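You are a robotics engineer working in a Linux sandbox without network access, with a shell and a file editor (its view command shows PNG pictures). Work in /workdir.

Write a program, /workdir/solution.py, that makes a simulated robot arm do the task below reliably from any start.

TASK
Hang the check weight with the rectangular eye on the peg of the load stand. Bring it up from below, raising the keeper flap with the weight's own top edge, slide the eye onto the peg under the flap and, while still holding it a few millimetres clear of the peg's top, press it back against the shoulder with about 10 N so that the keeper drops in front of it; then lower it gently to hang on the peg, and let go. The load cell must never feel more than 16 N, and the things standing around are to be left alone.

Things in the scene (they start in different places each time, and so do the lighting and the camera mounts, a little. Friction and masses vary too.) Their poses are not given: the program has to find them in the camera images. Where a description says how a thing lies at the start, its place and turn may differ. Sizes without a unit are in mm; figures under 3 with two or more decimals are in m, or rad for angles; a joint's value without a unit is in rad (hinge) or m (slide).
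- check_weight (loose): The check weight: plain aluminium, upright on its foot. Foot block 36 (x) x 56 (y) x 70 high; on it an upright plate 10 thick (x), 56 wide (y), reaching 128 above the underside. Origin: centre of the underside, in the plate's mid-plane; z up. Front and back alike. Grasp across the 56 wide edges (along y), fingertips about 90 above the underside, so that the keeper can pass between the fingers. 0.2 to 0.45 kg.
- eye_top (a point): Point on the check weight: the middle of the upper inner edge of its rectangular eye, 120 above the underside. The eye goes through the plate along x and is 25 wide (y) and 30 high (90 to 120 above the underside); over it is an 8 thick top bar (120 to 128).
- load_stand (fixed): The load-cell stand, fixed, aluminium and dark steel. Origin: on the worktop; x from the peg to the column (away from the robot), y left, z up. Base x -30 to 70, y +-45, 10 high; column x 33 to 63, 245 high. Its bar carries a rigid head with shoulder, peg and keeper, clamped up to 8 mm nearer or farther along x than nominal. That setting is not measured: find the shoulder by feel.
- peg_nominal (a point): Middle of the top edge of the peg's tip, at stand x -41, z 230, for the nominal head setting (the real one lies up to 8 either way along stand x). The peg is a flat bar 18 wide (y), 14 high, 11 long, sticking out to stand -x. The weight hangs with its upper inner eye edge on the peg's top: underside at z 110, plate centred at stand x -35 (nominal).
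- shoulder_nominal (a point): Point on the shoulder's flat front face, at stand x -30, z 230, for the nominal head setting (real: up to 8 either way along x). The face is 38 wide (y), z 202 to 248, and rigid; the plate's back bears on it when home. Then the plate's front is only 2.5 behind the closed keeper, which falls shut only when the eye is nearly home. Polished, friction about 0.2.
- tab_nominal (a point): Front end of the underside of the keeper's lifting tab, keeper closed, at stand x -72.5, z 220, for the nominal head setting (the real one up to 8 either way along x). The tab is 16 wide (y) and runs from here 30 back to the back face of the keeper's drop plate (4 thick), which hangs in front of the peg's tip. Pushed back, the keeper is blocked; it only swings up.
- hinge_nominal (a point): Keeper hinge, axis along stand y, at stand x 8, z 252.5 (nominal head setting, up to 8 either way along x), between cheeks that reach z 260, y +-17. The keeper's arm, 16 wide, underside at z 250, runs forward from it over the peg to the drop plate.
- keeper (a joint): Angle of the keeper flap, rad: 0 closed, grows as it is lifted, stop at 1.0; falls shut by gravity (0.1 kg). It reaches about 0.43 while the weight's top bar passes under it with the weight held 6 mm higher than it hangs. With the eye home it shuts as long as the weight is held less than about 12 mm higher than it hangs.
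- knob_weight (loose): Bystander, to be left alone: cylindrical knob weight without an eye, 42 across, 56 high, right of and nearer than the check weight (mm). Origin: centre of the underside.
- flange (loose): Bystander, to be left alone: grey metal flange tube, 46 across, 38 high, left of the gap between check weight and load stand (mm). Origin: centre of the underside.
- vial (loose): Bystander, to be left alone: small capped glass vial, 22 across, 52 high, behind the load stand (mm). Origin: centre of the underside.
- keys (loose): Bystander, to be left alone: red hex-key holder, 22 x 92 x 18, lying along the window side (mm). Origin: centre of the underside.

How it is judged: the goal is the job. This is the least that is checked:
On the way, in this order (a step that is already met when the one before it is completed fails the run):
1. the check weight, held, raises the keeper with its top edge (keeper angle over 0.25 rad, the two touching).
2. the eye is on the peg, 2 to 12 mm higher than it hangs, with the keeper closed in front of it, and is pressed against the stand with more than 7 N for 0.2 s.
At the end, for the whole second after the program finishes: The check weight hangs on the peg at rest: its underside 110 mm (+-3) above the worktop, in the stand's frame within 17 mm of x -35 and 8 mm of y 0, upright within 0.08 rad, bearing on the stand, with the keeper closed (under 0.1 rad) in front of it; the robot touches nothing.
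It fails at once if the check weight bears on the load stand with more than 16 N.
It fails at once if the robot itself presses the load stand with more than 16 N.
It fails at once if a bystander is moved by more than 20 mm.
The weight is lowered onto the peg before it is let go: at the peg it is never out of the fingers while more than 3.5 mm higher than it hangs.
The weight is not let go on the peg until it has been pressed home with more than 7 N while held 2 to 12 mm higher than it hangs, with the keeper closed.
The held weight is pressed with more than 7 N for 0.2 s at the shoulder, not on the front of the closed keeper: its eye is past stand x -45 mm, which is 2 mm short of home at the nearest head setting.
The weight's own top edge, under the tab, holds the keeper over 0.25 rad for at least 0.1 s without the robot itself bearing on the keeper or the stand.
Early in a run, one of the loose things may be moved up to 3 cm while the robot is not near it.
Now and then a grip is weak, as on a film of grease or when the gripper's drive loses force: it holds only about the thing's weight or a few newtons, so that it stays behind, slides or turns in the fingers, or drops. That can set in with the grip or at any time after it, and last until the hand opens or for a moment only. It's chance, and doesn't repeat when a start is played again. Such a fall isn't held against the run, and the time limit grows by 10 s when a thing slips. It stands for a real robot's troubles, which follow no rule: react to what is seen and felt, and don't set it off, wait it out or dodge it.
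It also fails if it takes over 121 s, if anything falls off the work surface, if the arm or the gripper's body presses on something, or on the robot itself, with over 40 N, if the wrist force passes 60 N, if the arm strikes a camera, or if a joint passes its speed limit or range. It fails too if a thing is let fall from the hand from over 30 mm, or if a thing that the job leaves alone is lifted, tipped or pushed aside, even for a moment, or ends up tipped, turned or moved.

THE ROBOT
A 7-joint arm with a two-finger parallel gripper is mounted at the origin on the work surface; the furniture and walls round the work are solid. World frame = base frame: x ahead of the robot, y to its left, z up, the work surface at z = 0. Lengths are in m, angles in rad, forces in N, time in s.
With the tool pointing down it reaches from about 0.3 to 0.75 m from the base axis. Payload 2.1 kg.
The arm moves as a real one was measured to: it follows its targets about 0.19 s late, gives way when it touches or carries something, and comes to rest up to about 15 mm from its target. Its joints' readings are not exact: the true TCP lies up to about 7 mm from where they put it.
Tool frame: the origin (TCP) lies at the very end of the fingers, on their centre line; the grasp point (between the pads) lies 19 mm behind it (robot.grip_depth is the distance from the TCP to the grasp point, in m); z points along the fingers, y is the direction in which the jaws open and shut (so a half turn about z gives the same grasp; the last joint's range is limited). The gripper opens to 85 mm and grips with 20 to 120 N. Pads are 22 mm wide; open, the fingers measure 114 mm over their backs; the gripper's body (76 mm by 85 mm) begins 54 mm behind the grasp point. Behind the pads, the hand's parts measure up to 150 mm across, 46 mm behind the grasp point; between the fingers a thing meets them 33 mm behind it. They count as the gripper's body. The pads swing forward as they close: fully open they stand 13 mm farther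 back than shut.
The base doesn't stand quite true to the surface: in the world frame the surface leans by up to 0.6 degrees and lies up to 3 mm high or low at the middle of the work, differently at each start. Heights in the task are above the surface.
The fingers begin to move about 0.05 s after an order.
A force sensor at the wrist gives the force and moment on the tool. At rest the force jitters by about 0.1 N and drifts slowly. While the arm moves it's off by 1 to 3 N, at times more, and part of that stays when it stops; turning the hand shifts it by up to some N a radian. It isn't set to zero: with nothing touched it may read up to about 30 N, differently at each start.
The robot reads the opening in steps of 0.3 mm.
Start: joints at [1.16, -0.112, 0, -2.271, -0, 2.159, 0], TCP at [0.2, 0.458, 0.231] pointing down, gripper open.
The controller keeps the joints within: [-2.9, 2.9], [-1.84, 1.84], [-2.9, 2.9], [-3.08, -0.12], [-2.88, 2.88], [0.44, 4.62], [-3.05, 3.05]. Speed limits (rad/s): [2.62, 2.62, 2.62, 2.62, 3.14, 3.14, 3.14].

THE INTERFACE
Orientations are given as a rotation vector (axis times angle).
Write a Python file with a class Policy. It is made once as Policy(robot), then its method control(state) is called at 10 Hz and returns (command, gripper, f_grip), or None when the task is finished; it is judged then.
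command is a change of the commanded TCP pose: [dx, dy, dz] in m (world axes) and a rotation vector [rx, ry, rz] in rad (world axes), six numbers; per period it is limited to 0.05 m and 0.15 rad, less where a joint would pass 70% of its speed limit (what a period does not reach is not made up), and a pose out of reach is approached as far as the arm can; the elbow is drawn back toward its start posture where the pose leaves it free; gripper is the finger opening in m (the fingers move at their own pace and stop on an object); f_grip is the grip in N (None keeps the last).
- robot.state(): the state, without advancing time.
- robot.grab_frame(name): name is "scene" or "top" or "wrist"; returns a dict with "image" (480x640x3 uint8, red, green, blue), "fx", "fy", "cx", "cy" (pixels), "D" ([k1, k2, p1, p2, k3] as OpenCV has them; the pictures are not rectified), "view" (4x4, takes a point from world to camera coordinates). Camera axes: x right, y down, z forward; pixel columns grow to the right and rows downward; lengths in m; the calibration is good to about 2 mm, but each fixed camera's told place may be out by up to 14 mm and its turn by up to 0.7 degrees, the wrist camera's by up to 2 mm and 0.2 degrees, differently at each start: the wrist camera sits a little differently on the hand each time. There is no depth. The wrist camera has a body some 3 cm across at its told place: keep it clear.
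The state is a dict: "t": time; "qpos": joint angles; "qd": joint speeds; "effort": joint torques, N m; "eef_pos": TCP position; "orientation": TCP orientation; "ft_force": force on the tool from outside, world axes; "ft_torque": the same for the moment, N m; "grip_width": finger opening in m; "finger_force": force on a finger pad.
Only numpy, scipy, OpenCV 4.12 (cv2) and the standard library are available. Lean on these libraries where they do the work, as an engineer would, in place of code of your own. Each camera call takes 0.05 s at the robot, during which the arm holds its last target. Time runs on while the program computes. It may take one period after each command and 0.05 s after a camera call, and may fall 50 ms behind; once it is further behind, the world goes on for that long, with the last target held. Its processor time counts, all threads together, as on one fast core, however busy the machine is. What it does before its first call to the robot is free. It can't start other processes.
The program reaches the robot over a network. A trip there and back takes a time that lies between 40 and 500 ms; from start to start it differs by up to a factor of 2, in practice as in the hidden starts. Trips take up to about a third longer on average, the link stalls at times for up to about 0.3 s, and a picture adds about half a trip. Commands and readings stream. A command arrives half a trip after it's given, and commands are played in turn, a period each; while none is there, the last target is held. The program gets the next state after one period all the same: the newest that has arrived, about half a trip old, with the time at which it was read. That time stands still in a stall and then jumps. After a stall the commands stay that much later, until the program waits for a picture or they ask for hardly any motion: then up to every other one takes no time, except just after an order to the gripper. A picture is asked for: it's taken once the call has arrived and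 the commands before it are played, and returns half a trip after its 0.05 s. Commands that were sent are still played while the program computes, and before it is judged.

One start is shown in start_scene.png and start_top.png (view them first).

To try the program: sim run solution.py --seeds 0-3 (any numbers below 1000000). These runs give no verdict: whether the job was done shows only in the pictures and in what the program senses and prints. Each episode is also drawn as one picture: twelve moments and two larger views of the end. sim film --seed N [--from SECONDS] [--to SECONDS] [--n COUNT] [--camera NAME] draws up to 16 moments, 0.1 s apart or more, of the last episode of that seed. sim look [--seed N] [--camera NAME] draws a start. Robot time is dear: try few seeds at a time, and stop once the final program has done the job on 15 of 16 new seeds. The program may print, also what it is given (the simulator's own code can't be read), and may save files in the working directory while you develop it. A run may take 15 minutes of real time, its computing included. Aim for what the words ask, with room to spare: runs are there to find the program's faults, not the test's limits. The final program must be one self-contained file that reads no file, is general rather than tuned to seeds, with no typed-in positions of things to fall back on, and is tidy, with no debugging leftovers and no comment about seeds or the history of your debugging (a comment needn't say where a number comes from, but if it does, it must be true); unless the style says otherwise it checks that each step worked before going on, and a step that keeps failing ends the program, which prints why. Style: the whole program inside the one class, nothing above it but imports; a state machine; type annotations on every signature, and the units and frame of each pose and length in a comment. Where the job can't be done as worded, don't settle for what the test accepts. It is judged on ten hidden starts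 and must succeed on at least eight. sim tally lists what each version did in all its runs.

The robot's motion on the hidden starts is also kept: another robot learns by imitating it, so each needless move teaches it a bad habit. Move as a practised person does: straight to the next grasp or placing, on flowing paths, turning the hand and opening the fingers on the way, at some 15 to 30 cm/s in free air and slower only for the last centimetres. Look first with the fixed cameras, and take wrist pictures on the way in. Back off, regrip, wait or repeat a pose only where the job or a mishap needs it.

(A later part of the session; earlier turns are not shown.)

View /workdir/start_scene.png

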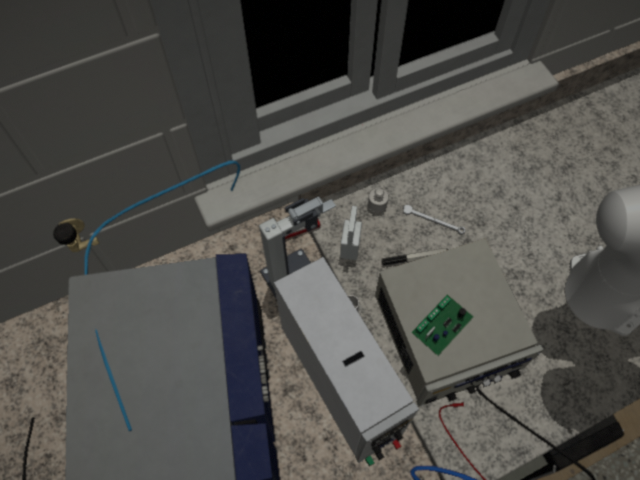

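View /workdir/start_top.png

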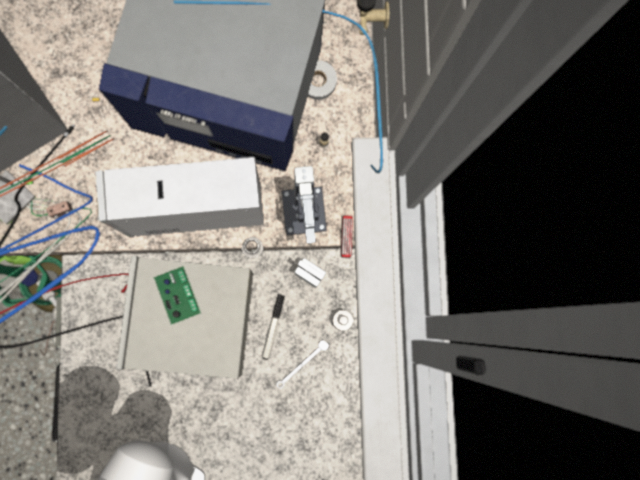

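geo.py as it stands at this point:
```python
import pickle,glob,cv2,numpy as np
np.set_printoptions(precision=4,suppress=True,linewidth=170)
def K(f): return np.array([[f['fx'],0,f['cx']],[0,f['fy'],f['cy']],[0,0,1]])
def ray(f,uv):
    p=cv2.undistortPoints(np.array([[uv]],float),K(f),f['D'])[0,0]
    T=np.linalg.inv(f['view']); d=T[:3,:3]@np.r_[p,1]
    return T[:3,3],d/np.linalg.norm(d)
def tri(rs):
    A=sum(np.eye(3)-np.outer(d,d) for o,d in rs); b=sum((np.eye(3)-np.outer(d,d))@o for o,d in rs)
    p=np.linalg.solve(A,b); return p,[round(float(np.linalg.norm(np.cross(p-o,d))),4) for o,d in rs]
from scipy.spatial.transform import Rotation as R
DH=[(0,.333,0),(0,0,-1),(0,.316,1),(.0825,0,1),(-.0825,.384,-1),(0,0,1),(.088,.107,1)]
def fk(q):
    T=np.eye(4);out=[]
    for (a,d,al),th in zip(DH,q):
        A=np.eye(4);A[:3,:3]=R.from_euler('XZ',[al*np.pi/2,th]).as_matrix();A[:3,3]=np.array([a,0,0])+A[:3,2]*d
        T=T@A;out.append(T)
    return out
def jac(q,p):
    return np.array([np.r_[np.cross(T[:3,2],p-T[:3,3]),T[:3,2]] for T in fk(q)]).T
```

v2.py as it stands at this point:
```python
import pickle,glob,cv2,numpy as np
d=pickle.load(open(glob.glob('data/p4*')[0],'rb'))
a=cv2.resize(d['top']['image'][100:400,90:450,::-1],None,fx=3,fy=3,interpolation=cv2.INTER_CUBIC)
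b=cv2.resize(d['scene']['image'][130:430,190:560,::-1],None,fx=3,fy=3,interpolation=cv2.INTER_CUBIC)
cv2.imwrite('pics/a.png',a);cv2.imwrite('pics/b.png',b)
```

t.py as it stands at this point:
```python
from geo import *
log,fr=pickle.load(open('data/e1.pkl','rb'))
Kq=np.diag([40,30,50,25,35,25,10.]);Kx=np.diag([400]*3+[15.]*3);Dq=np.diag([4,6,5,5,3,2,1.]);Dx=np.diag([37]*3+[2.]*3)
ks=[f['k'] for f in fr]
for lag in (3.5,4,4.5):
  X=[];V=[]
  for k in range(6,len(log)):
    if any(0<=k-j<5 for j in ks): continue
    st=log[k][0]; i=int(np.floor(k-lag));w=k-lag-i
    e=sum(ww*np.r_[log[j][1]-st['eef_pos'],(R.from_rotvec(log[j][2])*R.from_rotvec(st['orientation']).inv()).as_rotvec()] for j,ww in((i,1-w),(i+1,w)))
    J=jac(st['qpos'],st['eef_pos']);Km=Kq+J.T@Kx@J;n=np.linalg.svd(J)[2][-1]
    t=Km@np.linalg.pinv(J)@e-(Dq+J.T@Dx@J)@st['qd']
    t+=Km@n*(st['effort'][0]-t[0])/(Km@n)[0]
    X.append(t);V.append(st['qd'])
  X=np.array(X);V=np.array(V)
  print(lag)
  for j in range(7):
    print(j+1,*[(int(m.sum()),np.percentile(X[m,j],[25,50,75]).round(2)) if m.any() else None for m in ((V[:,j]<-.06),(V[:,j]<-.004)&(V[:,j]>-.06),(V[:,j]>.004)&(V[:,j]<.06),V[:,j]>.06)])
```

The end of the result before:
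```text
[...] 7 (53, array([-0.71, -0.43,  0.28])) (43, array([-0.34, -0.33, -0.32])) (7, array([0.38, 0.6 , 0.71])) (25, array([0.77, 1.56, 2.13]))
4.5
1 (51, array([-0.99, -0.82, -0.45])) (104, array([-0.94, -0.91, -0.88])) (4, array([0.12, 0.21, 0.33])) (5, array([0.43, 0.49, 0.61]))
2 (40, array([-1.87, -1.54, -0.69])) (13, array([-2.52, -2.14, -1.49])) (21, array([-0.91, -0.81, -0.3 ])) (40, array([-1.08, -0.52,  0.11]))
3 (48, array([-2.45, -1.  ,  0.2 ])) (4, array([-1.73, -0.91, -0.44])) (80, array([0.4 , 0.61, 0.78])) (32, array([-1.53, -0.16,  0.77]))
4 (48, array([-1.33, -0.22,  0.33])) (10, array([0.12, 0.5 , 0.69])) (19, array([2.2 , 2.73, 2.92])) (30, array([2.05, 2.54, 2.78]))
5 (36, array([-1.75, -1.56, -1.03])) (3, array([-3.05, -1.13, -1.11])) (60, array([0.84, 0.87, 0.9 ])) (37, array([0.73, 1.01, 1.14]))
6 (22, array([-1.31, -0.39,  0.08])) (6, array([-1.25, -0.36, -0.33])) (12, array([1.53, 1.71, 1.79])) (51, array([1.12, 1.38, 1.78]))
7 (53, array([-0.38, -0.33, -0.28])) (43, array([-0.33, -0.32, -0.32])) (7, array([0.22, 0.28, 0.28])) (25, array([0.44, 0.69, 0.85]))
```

```bash
cd /workdir; cat > p_head.py <<'E'
from collections import Counter, deque
from types import SimpleNamespace
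from typing import Any, Callable, Generator, Iterator, Optional, Sequence

import cv2
import numpy as np
from scipy.interpolate import BPoly
from scipy.optimize import brentq, least_squares
from scipy.spatial.transform import Rotation


class Policy:
    """Hangs the check weight on the load stand's peg, behind the keeper.

    Units are m, rad, N and s unless a comment says otherwise. A pose is a 4x4 matrix.
    Frames: world (the robot's base), tool (TCP), weight and stand as in the task, and
    head (the stand frame moved along its x by the head setting).

    Each state is a generator that yields one command per period and returns the next state:
    survey -> overlook -> reach -> grasp -> raise_keeper -> press -> lower -> release.
    """

    # Solids as boxes (x0, x1, y0, y1, z0, z1 in mm; shade +1 bright, -1 dark, 0 only hides).
    WEIGHT_BOXES = (  # weight frame: foot, plate under the eye, two posts, top bar
        (-18, 18, -28, 28, 0, 70, 1), (-5, 5, -28, 28, 70, 90, 1),
        (-5, 5, -28, -12.5, 90, 120, 1), (-5, 5, 12.5, 28, 90, 120, 1),
        (-5, 5, -28, 28, 120, 128, 1))
    STAND_BOXES = (  # stand frame: base, column, its top, its dark front
        (-30, 70, -45, 45, 0, 10, -1), (33, 63, -15, 15, 10, 235, 0),
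        (33, 63, -15, 15, 235, 245, 1), (27, 33, -15, 15, 10, 218, -1))
    HEAD_BOXES = (  # head frame: shoulder block, peg, two cheeks, bar
        (-30, -8, -19, 19, 202, 248, -1), (-41, -30, -9, 9, 216, 230, 0),
        (-22, 14, 13, 17, 248, 260, 0), (-22, 14, -17, -13, 248, 260, 0),
        (-8, 33, -11, 11, 218, 242, 0))
    KEEPER_BOXES = (  # head frame, keeper closed: arm, drop plate, tab
        (-42.5, 8, -8, 8, 250, 255, 1), (-46.5, -42.5, -8, 8, 220, 255, 1),
        (-72.5, -46.5, -8, 8, 220, 222, 1))
    WRIST_CAMERA = np.array([  # pose of the wrist camera, tool frame, m
        [-0.0007, 0.9565, 0.2918, -0.0746],
        [-1.0000, -0.0007, -0.0001, -0.0212],
        [0.0001, -0.2918, 0.9565, -0.1433],
        [0.0, 0.0, 0.0, 1.0]])
    HINGE = np.array([0.008, 0.0, 0.2525])  # keeper hinge, head frame, m
E
cat > p_vision.py <<'E'

    # ------------------------------------------------------------------ finding things

    def _picture(self, camera: str) -> SimpleNamespace:
        """Take a picture; keep its brightness slopes, its projection and what the hand hides."""
        frame = self.robot.grab_frame(camera)
        lens = np.array([[frame["fx"], 0, frame["cx"]], [0, frame["fy"], frame["cy"]], [0, 0, 1]])
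        grey = frame["image"].astype(np.float32) @ np.float32([0.15, 0.3, 0.55])
        grey = cv2.undistort(grey, lens, np.asarray(frame["D"]))
        level = np.log(cv2.GaussianBlur(grey, (0, 0), 0.7) + 0.6 * float(grey.mean()))
        slope = np.dstack([cv2.Scharr(level, -1, 1, 0), cv2.Scharr(level, -1, 0, 1)]) / 32
        place = np.linalg.inv(frame["view"])  # camera pose, world
        pic = SimpleNamespace(slope=slope, matrix=lens @ frame["view"][:3], eye=place[:3, 3],
                              tool=None, hand=[])
        if camera == "wrist":
            pic.tool = place @ np.linalg.inv(self.WRIST_CAMERA)  # tool pose when taken, world
            pic.hand = [(self._hand_solid(self.state["grip_width"]), pic.tool)]
        return pic

    @staticmethod
    def _hand_solid(opening: float) -> SimpleNamespace:
        """Boxes (tool frame, m) that cover the hand at a finger opening (m)."""
        half = opening / 2
        side = np.array([(-0.012, 0.012, half - 0.001, half + 0.016, -0.06, -0.002),
                         (-0.02, 0.02, half - 0.002, 0.08, -0.11, -0.042),
                         (-0.02, 0.02, half - 0.016, 0.08, -0.11, -0.064),
                         (-0.04, 0.04, 0.0, 0.08, -0.14, -0.104)])
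        other = side[:, [0, 1, 3, 2, 4, 5]] * [1, 1, -1, -1, 1, 1]
        return SimpleNamespace(boxes=np.vstack([side, other]).reshape(-1, 3, 2))

    @staticmethod
    def _solid(table: Sequence[Sequence[float]], piece: float) -> SimpleNamespace:
        """Turn a box table (mm) into boxes and outer edges cut into pieces (own frame, m)."""
        boxes = np.array(table)[:, :6].reshape(-1, 3, 2) / 1000
        rows = []
        for edge, (index, axis, i, j) in enumerate(np.ndindex(len(boxes), 3, 2, 2)):
            box, shade = boxes[index], table[index][6]
            along, a, b = np.roll(np.eye(3), -axis, axis=0)
            start = along * box[:, 0] + a * box[:, i] + b * box[:, j]
            size = box[:, 1] - box[:, 0]
            faces = np.array([a * (2 * i - 1), b * (2 * j - 1)])
            count = max(1, round(size @ along / piece))
            span = along * size / count
            for k in range(count if shade else 0):
                middle = start + (k + 0.5) * span
                beside = middle + 2e-4 * np.outer([1, -1], faces[0] - faces[1])[:, None]
                if not ((beside > boxes[..., 0]) & (beside < boxes[..., 1])).all(axis=2).any():
                    rows.append((middle, span, faces, faces * size, shade, edge))
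        names = ("middle", "span", "faces", "depths", "shade", "edge")
        return SimpleNamespace(boxes=boxes, **dict(zip(names, map(np.array, zip(*rows)))))

    @staticmethod
    def _project(pic: SimpleNamespace, points: np.ndarray) -> np.ndarray:
        """Pixels of points (world, m)."""
        rays = points @ pic.matrix[:, :3].T + pic.matrix[:, 3]
        return rays[..., :2] / rays[..., 2:]

    def _visible(self, pic: SimpleNamespace, solid: SimpleNamespace, pose: np.ndarray,
                 scene: list) -> SimpleNamespace:
        """Edge pieces of a solid at a pose (world) that the scene's (solid, pose) pairs don't hide.

        Gives their sample points (solid's frame, m) and unit normals in the picture; where
        'signed' is set, the normal points to the side that should be brighter.
        """
        eye = self._apply(np.linalg.inv(pose), pic.eye)
        facing = np.einsum("nfk,nk->nf", solid.faces, eye - solid.middle) > 0
        pixel = self._project(pic, self._apply(pose, solid.middle))
        run = self._project(pic, self._apply(pose, solid.middle + solid.span)) - pixel
        length = np.linalg.norm(run, axis=1) + 1e-9  # pixels
        normal = run[:, ::-1] * [1, -1] / length[:, None]
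        far = self._project(pic, self._apply(pose, solid.middle[:, None] - solid.depths))
        breadth = np.einsum("nfk,nk->nf", far - pixel[:, None], normal)  # of both faces, pixels
        upward = solid.faces @ pose[2, :3] > 0.7
        tone = np.where(solid.shade[:, None] > 0, upward, -1)
        sign = (facing * tone * np.sign(breadth)).sum(axis=1)
        faint = facing.all(axis=1) & ((solid.shade < 0) | (np.abs(breadth).min(axis=1) < 1.5))
        keep = facing.any(axis=1) & ~faint & (length > 1.5)
        keep &= ((pixel > 6) & (pixel < np.array(pic.slope.shape[1::-1]) - 6)).all(axis=1)
        outside = self._apply(pose, solid.middle + 3e-4 * solid.faces.sum(axis=1))
        for other, where in scene + pic.hand:
            back = np.linalg.inv(where)
            origin = self._apply(back, pic.eye)
            rays = self._apply(back, outside) - origin + 1e-12
            cuts = (other.boxes - origin[:, None]) / rays[:, None, :, None]
            enter, leave = cuts.min(axis=3).max(axis=2), cuts.max(axis=3).min(axis=2)
            keep &= ~((enter < leave) & (enter < 1) & (leave > 0)).any(axis=1)
        points = solid.middle[:, None] + np.linspace(-0.36, 0.36, 5)[:, None] * solid.span[:, None]
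        normal *= np.where(sign < 0, -1, 1)[:, None]
        return SimpleNamespace(points=points[keep], normal=normal[keep], signed=sign[keep] != 0,
                               edge=solid.edge[keep], length=length[keep])

    @staticmethod
    def _slopes(pic: SimpleNamespace, columns: np.ndarray, rows: np.ndarray,
                normal: np.ndarray) -> np.ndarray:
        """Brightness slope along n normals, each at m places (pixels, n x m)."""
        slope = cv2.remap(pic.slope, np.float32(columns), np.float32(rows), cv2.INTER_LINEAR)
        normal = np.float32(normal)
        return slope[..., 0] * normal[:, :1] + slope[..., 1] * normal[:, 1:]

    def _match(self, pic: SimpleNamespace, parts: list, shifts: np.ndarray,
               others: Sequence = ()) -> np.ndarray:
        """Score (at most 1) of (solid, pose) parts in the picture, for each shift (world, m)."""
        moved = np.float32(pic.matrix[:, :3] @ shifts.T)
        total, weight = np.zeros(len(shifts)), 1e-9
        for solid, pose in parts:
            seen = self._visible(pic, solid, pose, [*parts, *others])
            if not len(seen.edge):
                continue
            points = self._apply(pose, seen.points[:, 1::2].reshape(-1, 3))
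            rays = np.float32(pic.matrix[:, :3] @ points.T + pic.matrix[:, 3:])
            u, v, w = rays[:, :, None] + moved[:, None]
            slope = self._slopes(pic, u / w, v / w, seen.normal.repeat(2, axis=0))
            slope /= np.abs(slope) + 0.02
            edges, first = np.unique(seen.edge, return_index=True)
            member = np.float32(edges[:, None] == seen.edge.repeat(2))
            mean = member @ slope / member.sum(axis=1, keepdims=True)
            share = np.sqrt(member @ seen.length.repeat(2))
            total += share @ np.where(seen.signed[first, None], mean, np.abs(mean))
            weight += share.sum()
        return total / weight

    def _search(self, pic: SimpleNamespace, parts_at: Callable, poses: Sequence[np.ndarray],
                shifts: np.ndarray, others: Sequence = ()) -> tuple[np.ndarray, float]:
        """Best pose (world) and its score, out of every pose moved by every shift (world, m)."""
        scores = np.array([self._match(pic, parts_at(pose), shifts, others) for pose in poses])
        i, j = np.unravel_index(scores.argmax(), scores.shape)
        return self._pose(shifts[j]) @ poses[i], float(scores[i, j])

    def _fit(self, pic: SimpleNamespace, parts_at: Callable, spread: Sequence[float],
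             others: Sequence = ()) -> tuple[np.ndarray, float]:
        """Fit the parameters of parts_at (zero-mean, of the given spread) to the picture's edges."""
        spread = np.array(spread)
        scaled = np.zeros(len(spread))

        def misfit(trial: np.ndarray) -> np.ndarray:
            gaps = [((self._project(pic, self._apply(pose, points)) - pixels) * normal).sum(axis=1)
                    for (_, pose), (points, pixels, normal) in zip(parts_at(trial * spread), found)]
            gaps = np.concatenate(gaps) / (0.2 * reach)
            return np.r_[np.sign(gaps) * np.sqrt(np.log1p(gaps ** 2)), trial]

        for reach in (6.0, 3.5, 2.5):  # pixels
            parts = parts_at(scaled * spread)
            found = [self._snap(pic, self._visible(pic, solid, pose, [*parts, *others]), pose, reach)
                     for solid, pose in parts]
            scaled = least_squares(misfit, scaled, max_nfev=6, xtol=1e-2).x
        score = self._match(pic, parts_at(scaled * spread), np.zeros((1, 3)), others)[0]
        return scaled * spread, float(score)

    def _snap(self, pic: SimpleNamespace, seen: SimpleNamespace, pose: np.ndarray,
              reach: float) -> tuple[np.ndarray, np.ndarray, np.ndarray]:
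        """Pair edge pieces (solid's frame, m) with the picture's edges within reach (pixels)."""
        if not len(seen.edge):
            return np.zeros((0, 3)), np.zeros((0, 2)), np.zeros((0, 2))
        steps = np.arange(-reach - 1, reach + 1.1, 0.5)
        pixels = self._project(pic, self._apply(pose, seen.points))
        normal = seen.normal.repeat(5, axis=0)
        places = pixels.reshape(-1, 2, 1) + normal[..., None] * steps
        profile = self._slopes(pic, places[:, 0], places[:, 1], normal)
        profile = profile.reshape(-1, 5, len(steps)).mean(axis=1)
        profile = np.where(seen.signed[:, None], profile, np.abs(profile))
        peak = (profile * np.exp(-(steps / reach) ** 2))[:, 2:-2].argmax(axis=1) + 2
        before, top, after = (profile[np.arange(len(peak)), peak + k] for k in (-2, 0, 2))
        good = (top > 0.012) & (top > before) & (top > after)
        offset = steps[peak] + 0.5 * (after - before) / np.maximum(2 * top - before - after, 1e-9)
        pixels = pixels[:, 2] + offset[:, None] * seen.normal
        return seen.points[good, 2], pixels[good], seen.normal[good]

    def _stand_parts(self, stand: np.ndarray, setting: float = 0.0, angle: float = 0.0) -> list:
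        """(solid, world pose) of stand, head and keeper, for a head setting (m) and keeper angle."""
        head = stand @ self._pose((setting, 0, 0))
        keeper = head @ self._turn_about(self.HINGE, (0, angle, 0))
        return [(self.stand_solid, stand), (self.head_solid, head), (self.keeper_solid, keeper)]

    def _weight_parts(self, weight: np.ndarray) -> list:
        """The weight at a pose (world) as a list of (solid, pose)."""
        return [(self.weight_solid, weight)]

    # ------------------------------------------------------------------ pose arithmetic

    @staticmethod
    def _pose(position: Sequence[float], turn: Sequence[float] = (0, 0, 0)) -> np.ndarray:
        """Pose from a position (m) and a rotation vector (rad), both in the parent frame."""
        pose = np.eye(4)
        pose[:3, :3] = cv2.Rodrigues(np.array(turn, float))[0]
        pose[:3, 3] = position
        return pose

    def _turn_about(self, point: np.ndarray, turn: Sequence[float]) -> np.ndarray:
        """Pose that turns by a rotation vector (rad) about a point (m) of the same frame."""
        return self._pose(point, turn) @ self._pose(-point)

    @staticmethod
    def _apply(pose: np.ndarray, points: np.ndarray) -> np.ndarray:
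        """Points (m) from a pose's own frame into its parent frame."""
        return points @ pose[:3, :3].T + pose[:3, 3]

    @staticmethod
    def _between(start: np.ndarray, end: np.ndarray) -> np.ndarray:
        """Shift (m) and rotation vector (rad), world axes, that take one world pose to another."""
        turn = Rotation.from_matrix(end[:3, :3] @ start[:3, :3].T).as_rotvec()
        return np.r_[end[:3, 3] - start[:3, 3], turn]

    def _moved(self, pose: np.ndarray, change: np.ndarray) -> np.ndarray:
        """A world pose after a shift (m) and a turn about its origin (rad), world axes."""
        return self._pose(change[:3]) @ self._turn_about(pose[:3, 3], change[3:]) @ pose

    @staticmethod
    def _yaw(pose: np.ndarray) -> float:
        """Heading (rad) of a pose's x axis in its parent frame."""
        return float(np.arctan2(pose[1, 0], pose[0, 0]))

    @staticmethod
    def _grid(half: Sequence[float], step: float) -> np.ndarray:
        """Shifts (m) a step apart that fill a box of the given half sizes (m)."""
        axes = [step * np.arange(-round(h / step), round(h / step) + 1) for h in half]
        return np.stack(np.meshgrid(*axes), axis=-1).reshape(-1, 3)
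E
cat > off.py <<'E'
from geo import *
import time,types
def draw(P,f,pic,parts,others=(),z=3,img=None):
    if img is None:
        img=cv2.undistort(f['image'][...,::-1].copy(),K(f),f['D']); img=cv2.resize(img,None,fx=z,fy=z,interpolation=cv2.INTER_CUBIC)
    A=[]
    for s,T in parts:
        v=P._visible(pic,s,T,[*parts,*others])
        for pts,sg in zip(P._project(pic,P._apply(T,v.points)),v.signed):
            for p in pts[::2]:
                q=((p+.5)*z-.5).round().astype(int);A.append(q);cv2.circle(img,tuple(map(int,q)),1,(0,0,255) if sg else (0,200,0),-1)
    return img,np.array(A)
def crop(img,A,w,h):
    c=(A.min(0)+A.max(0))/2 if len(A) else (900,700); return cv2.getRectSubPix(img,(w,h),(int(c[0])+.5,int(c[1])+.5))
def tile(T,n):
    T=T+[T[0]*0]*(-len(T)%n); return np.vstack([np.hstack(T[i:i+n]) for i in range(0,len(T),n)])
def getpic(P,f,cam,w=.085):
    P.robot=types.SimpleNamespace(grab_frame=lambda n:f,grip_depth=.0187);P.state={'grip_width':w};return P._picture(cam)
E
cat > t.py <<'E'
from off import *
cv2.setNumThreads(1)
exec(open('p_head.py').read()+open('p_vision.py').read())
P=Policy();P.weight_solid=P._solid(P.WEIGHT_BOXES,.008);P.stand_solid=P._solid(P.STAND_BOXES,.016);P.head_solid=P._solid(P.HEAD_BOXES,.006);P.keeper_solid=P._solid(P.KEEPER_BOXES,.006)
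T=[]
for fn in sorted(glob.glob('data/p*')):
    f=pickle.load(open(fn,'rb'))['top'];t=time.time();pic=getpic(P,f,'top')
    best=[]
    for b in np.arange(-1.2,1.3,.4):
        best.append(P._search(pic,P._stand_parts,[P._pose((.58*np.cos(b),.58*np.sin(b),0),(0,0,y)) for y in(-.16,0,.16)],P._grid((.14,.14,0),.005)))
    best.sort(key=lambda a:-a[1]);S=best[0][0]
    S,sc=P._search(pic,P._stand_parts,[S@P._pose((0,0,0),(0,0,y)) for y in np.arange(-.16,.17,.04)],P._grid((.008,.008,0),.001));t1=time.time()
    c=S[:3,3]+[-.2,0,0];G=P._grid((.12,.11,0),.003)
    ps=[P._pose(c,(0,0,y)) for y in np.arange(0,np.pi,np.pi/18)]
    s=np.array([P._match(pic,P._weight_parts(p),G) for p in ps]);i,j=np.unravel_index(s.argmax(),s.shape);W=P._pose(G[j])@ps[i];t2=time.time()
    sec=s[:,np.linalg.norm(G-G[j],axis=1)>.03].max()
    x,sw=P._fit(pic,lambda x:P._weight_parts(W@P._pose((x[0],x[1],0),(0,0,x[2]))),(.005,.005,.1));W=W@P._pose((x[0],x[1],0),(0,0,x[2]))
    print(S[:2,3],round(P._yaw(S),2),np.round([b[1] for b in best[:3]],2),round(sc,2),'W',W[:2,3],np.round([P._yaw(W),s.max(),sec,sw],2),np.round([t1-t,t2-t1,time.time()-t2],2))
    img,A=draw(P,f,pic,P._stand_parts(S)+P._weight_parts(W));T.append(crop(img,A,360,600))
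cv2.imwrite('pics/a.png',tile(T,5))
log,fr=pickle.load(open('data/e1.pkl','rb'));T=[]
for f in fr:
    pic=getpic(P,f,'wrist');t=time.time()
    S,sc=P._search(pic,P._stand_parts,[P._pose((.6,-.29,0),(0,0,y)) for y in(-.15,-.1,-.05)],P._grid((.035,.035,0),.002))
    fn=lambda x:P._stand_parts(S@P._pose(x[:3],x[3:6]),x[6])
    x,s2=P._fit(pic,fn,(.005,.005,.005,.008,.008,.05,.006));S2=S@P._pose(x[:3],x[3:6]);t1=time.time()
    W,sw=P._search(pic,P._weight_parts,[P._pose((.41,-.36,0),(0,0,y)) for y in np.arange(.5,1.1,.1)],P._grid((.04,.04,0),.002))
    fw=lambda x:P._weight_parts(W@P._pose(x[:3],x[3:6]))
    y,sw2=P._fit(pic,fw,(.005,.005,.005,.008,.008,.1));W2=fw(y)[0][1]
    print(S2[:3,3],R.from_matrix(S2[:3,:3]).as_rotvec(),x[6].round(4),'peg',P._apply(fn(x)[1][1],np.array([-.03,0,.23])),np.round([sc,s2],2),'W',W2[:3,3],R.from_matrix(W2[:3,:3]).as_rotvec(),np.round([sw,sw2,t1-t,time.time()-t1],2))
    img,A=draw(P,f,pic,fn(x));T.append(crop(img,A,330,800));img,A=draw(P,f,pic,fw(y));T[-1]=np.vstack([T[-1],crop(img,A,330,480)])
cv2.imwrite('pics/b.png',tile(T,6))
E
OMP_NUM_THREADS=1 python3 t.py
```

View /workdir/pics/a.png

View /workdir/pics/b.png

```text
[ 0.5632 -0.2629] 0.2 [0.47 0.32 0.31] 0.58 W [ 0.3962 -0.3429] [0.86 0.62 0.5  0.37] [0.18 0.12 0.01]
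[0.4511 0.4341] -0.32 [0.91 0.64 0.58] 0.95 W [0.13  0.326] [0.06 0.   0.   0.27] [0.16 0.01 0.01]
[0.4211 0.4131] -0.0 [0.95 0.58 0.37] 0.0 W [0.1019 0.3011] [-0.02  0.    0.    0.22] [0.13 0.01 0.01]
[ 0.5922 -0.3639] 0.04 [0.45 0.34 0.34] 0.64 W [ 0.4059 -0.2873] [2.8  0.56 0.5  0.36] [0.14 0.08 0.01]
[ 0.5872 -0.2889] -0.08 [0.39 0.38 0.33] 0.47 W [ 0.3391 -0.3475] [2.46 0.54 0.51 0.55] [0.14 0.07 0.01]
[ 0.5902 -0.3019] -0.16 [0.55 0.38 0.33] 0.56 W [ 0.3982 -0.3667] [0.82 0.52 0.46 0.47] [0.13 0.07 0.01]
[ 0.5772 -0.3179] -0.04 [0.52 0.38 0.36] 0.64 W [ 0.4386 -0.3204] [0.08 0.55 0.52 0.42] [0.13 0.06 0.01]
[ 0.5842 -0.2829] -0.08 [0.47 0.46 0.34] 0.59 W [ 0.3955 -0.2827] [0.37 0.63 0.55 0.34] [0.13 0.07 0.01]
[ 0.5632 -0.2849] 0.12 [0.49 0.37 0.33] 0.56 W [ 0.4091 -0.3372] [0.58 0.63 0.46 0.41] [0.14 0.07 0.01]
[0.5321 0.4421] -0.04 [0.92 0.49 0.34] 0.95 W [0.2132 0.338 ] [-0.04  0.    0.    0.26] [0.14 0.01 0.01]
[ 0.6049 -0.313   0.0022] [-0.0165  0.0007 -0.182 ] -0.0027 peg [ 0.5732 -0.3034  0.2322] [0.44 0.59] W [ 0.4166 -0.3902 -0.0064] [-0.0074  0.0139  0.8606] [0.53 0.58 0.04 0.04]
[ 0.6056 -0.3133  0.0009] [-0.0006  0.0014 -0.137 ] -0.0022 peg [ 0.574  -0.3088  0.2309] [0.44 0.4 ] W [ 0.4172 -0.3909 -0.0087] [-0.0074  0.0118  0.8633] [0.5  0.57 0.04 0.04]
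[ 0.6162 -0.3167  0.0003] [-0.0246  0.0051 -0.1494] -0.0011 peg [ 0.5871 -0.3065  0.2303] [0.34 0.38] W [ 0.4306 -0.3565  0.0016] [-0.0023 -0.003   0.4939] [0.41 0.2  0.04 0.03]
[ 0.6075 -0.3117  0.0006] [-0.0131  0.0037 -0.1425] -0.0016 peg [ 0.5773 -0.3042  0.2307] [0.4  0.49] W [ 0.4312 -0.3938  0.0006] [-0.0049 -0.0051  0.7197] [0.38 0.34 0.04 0.05]
[ 0.6068 -0.3138  0.0014] [-0.0067  0.0124 -0.1273] 0.0029 peg [ 0.5828 -0.309   0.2317] [0.24 0.28] W [ 0.429  -0.3997  0.0017] [0.0023 0.0074 0.9194] [0.38 0.42 0.04 0.04]
[ 0.6072 -0.3027 -0.0008] [-0.0063  0.0005 -0.1344] 0.0 peg [ 0.5777 -0.2973  0.2292] [0.69 0.56] W [ 0.4414 -0.3942 -0.0061] [-0.0044  0.009   0.8516] [0.52 0.35 0.03 0.04]
```

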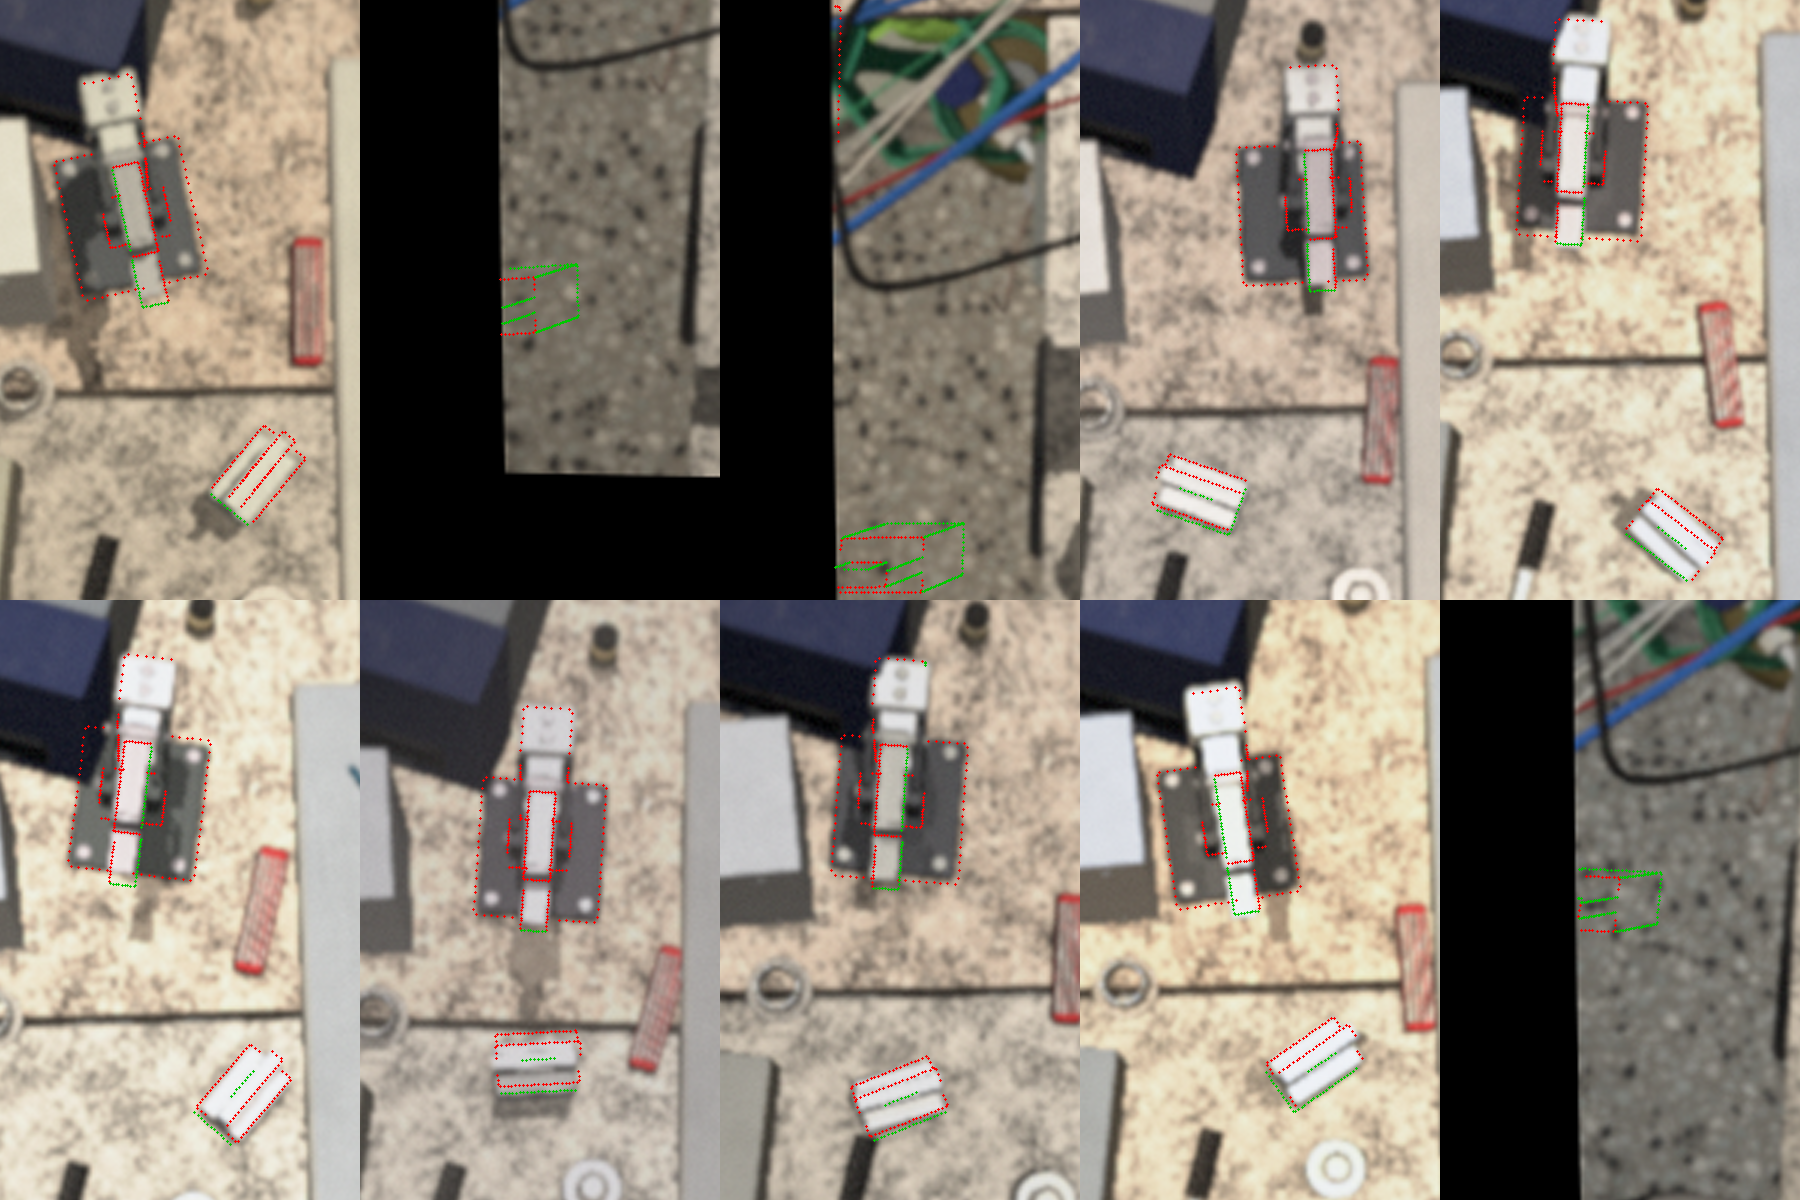

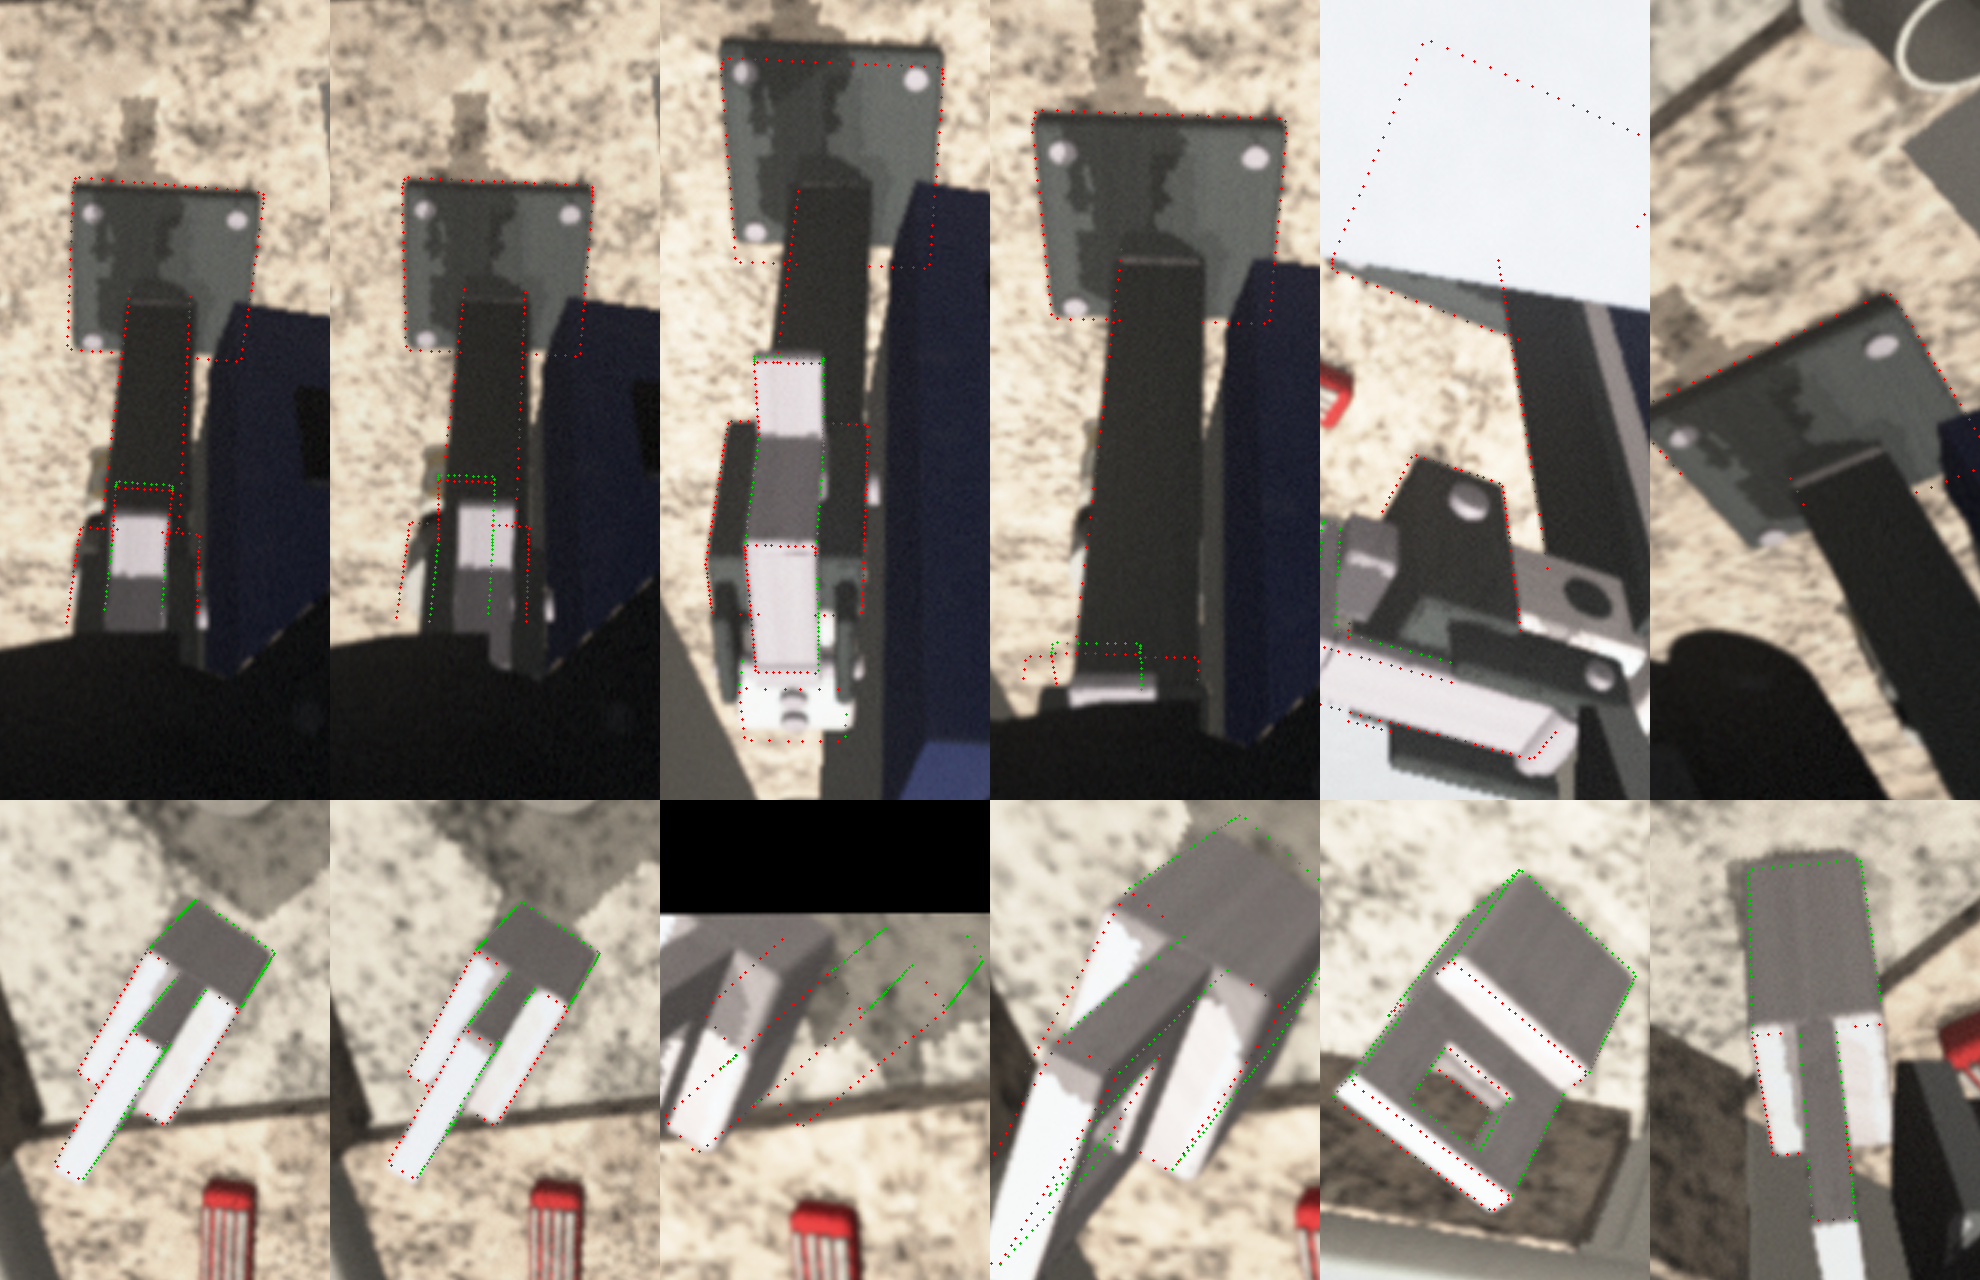

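```bash
cd /workdir; python3 - <<'E'
s=open('p_vision.py').read()
a=s.index('        grey = cv2.undistort(');b=s.index('        place = np')
s=s[:a]+'''        maps = cv2.initUndistortRectifyMap(lens, np.asarray(frame["D"]), None, lens,
                                           grey.shape[::-1], cv2.CV_32FC1)
        grey = cv2.remap(grey, *maps, cv2.INTER_LINEAR, borderMode=cv2.BORDER_REPLICATE)
        grey = cv2.GaussianBlur(grey, (0, 0), 0.6)
        level = cv2.blur(grey, (21, 21)) + 0.6 * float(grey.mean())
        slope = cv2.merge([cv2.Scharr(grey, -1, k, 1 - k) / (32 * level) for k in (1, 0)])
'''+s[b:]
s=s.replace("np.zeros(len(shifts)), 1e-9","np.zeros(len(shifts)), 25.0  # a match on few edges counts for little")
open('p_vision.py','w').write(s)
E
cat > t.py <<'E'
from off import *
cv2.setNumThreads(1)
exec(open('p_head.py').read()+open('p_vision.py').read())
P=Policy();P.weight_solid=P._solid(P.WEIGHT_BOXES,.008);P.stand_solid=P._solid(P.STAND_BOXES,.016);P.head_solid=P._solid(P.HEAD_BOXES,.006);P.keeper_solid=P._solid(P.KEEPER_BOXES,.006)
log,fr=pickle.load(open('data/e1.pkl','rb'));T=[]
for f in fr:
    pic=getpic(P,f,'wrist');t=time.time()
    c=[(*P._search(pic,lambda p:P._stand_parts(p,h),[P._pose((.612,-.315,0),(0,0,y)) for y in(-.2,-.15,-.1)],P._grid((.02,.014,.014),.0015)),h) for h in np.arange(-.012,.0161,.002)]
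    S,sc,h=max(c,key=lambda a:a[1])
    fn=lambda x:P._stand_parts(S@P._pose(x[:3],x[3:6]),h+x[6])
    x,s2=P._fit(pic,fn,(.01,.01,.01,.015,.015,.05,.01));S2=S@P._pose(x[:3],x[3:6]);t1=time.time()
    W,sw=P._search(pic,P._weight_parts,[P._pose((.42,-.39,0),(0,0,y)) for y in np.arange(.75,1.,.05)],P._grid((.024,.024,.016),.002))
    fw=lambda x:P._weight_parts(W@P._pose(x[:3],x[3:6]))
    y,sw2=P._fit(pic,fw,(.01,.01,.01,.015,.015,.1));W2=fw(y)[0][1]
    print(S2[:3,3],S2[:2,2],round(P._yaw(S2),3),(h+x[6]).round(4),'peg',P._apply(fn(x)[1][1],np.array([-.03,0,.23])),np.round([sc,s2],2),'W',W2[:3,3],W2[:2,2],round(P._yaw(W2),3),np.round([sw,sw2,t1-t,time.time()-t1],2))
    img,A=draw(P,f,pic,fn(x));T.append(crop(img,A,330,800));img,A=draw(P,f,pic,fw(y));T[-1]=np.vstack([T[-1],crop(img,A,330,480)])
cv2.imwrite('pics/b.png',tile(T,6))
E
OMP_NUM_THREADS=1 python3 t.py
```

View /workdir/pics/b.png

```text
[ 0.6041 -0.3132  0.0033] [0.0004 0.0201] -0.173 0.0112 peg [ 0.5857 -0.3053  0.2332] [0.49 0.52] W [ 0.417  -0.3907 -0.0081] [0.0071 0.0143] 0.859 [0.43 0.47 0.84 0.17]
[ 0.6036 -0.3128  0.0032] [0.0077 0.0247] -0.143 0.009 peg [ 0.5846 -0.3041  0.2332] [0.47 0.52] W [ 0.4177 -0.3915 -0.0104] [0.0033 0.0155] 0.863 [0.44 0.46 0.74 0.13]
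[ 0.6056 -0.3155  0.0011] [0.0247 0.0239] -0.148 0.0043 peg [ 0.5859 -0.3062  0.2315] [0.39 0.45] W [ 0.4336 -0.4037 -0.01  ] [ 0.0268 -0.0108] 0.895 [0.34 0.29 1.14 0.09]
[ 0.6064 -0.3115  0.0014] [0.0101 0.0116] -0.14 0.0141 peg [ 0.593  -0.3067  0.2315] [0.51 0.53] W [ 0.4279 -0.3802  0.025 ] [-0.0093  0.0152] 0.874 [0.32 0.25 0.58 0.18]
[ 0.6057 -0.3112  0.0057] [ 0.0197 -0.0019] -0.152 0.0019 peg [ 0.5824 -0.3074  0.2362] [0.32 0.31] W [ 0.429  -0.4002  0.0013] [0.0082 0.0065] 0.895 [0.41 0.31 1.06 0.16]
[ 0.607  -0.3027 -0.0017] [0.0166 0.0176] -0.13 -0.012 peg [ 0.5692 -0.2932  0.2289] [0.45 0.43] W [ 0.4353 -0.3891 -0.0029] [0.0032 0.0165] 0.872 [0.43 0.37 0.3  0.11]
```

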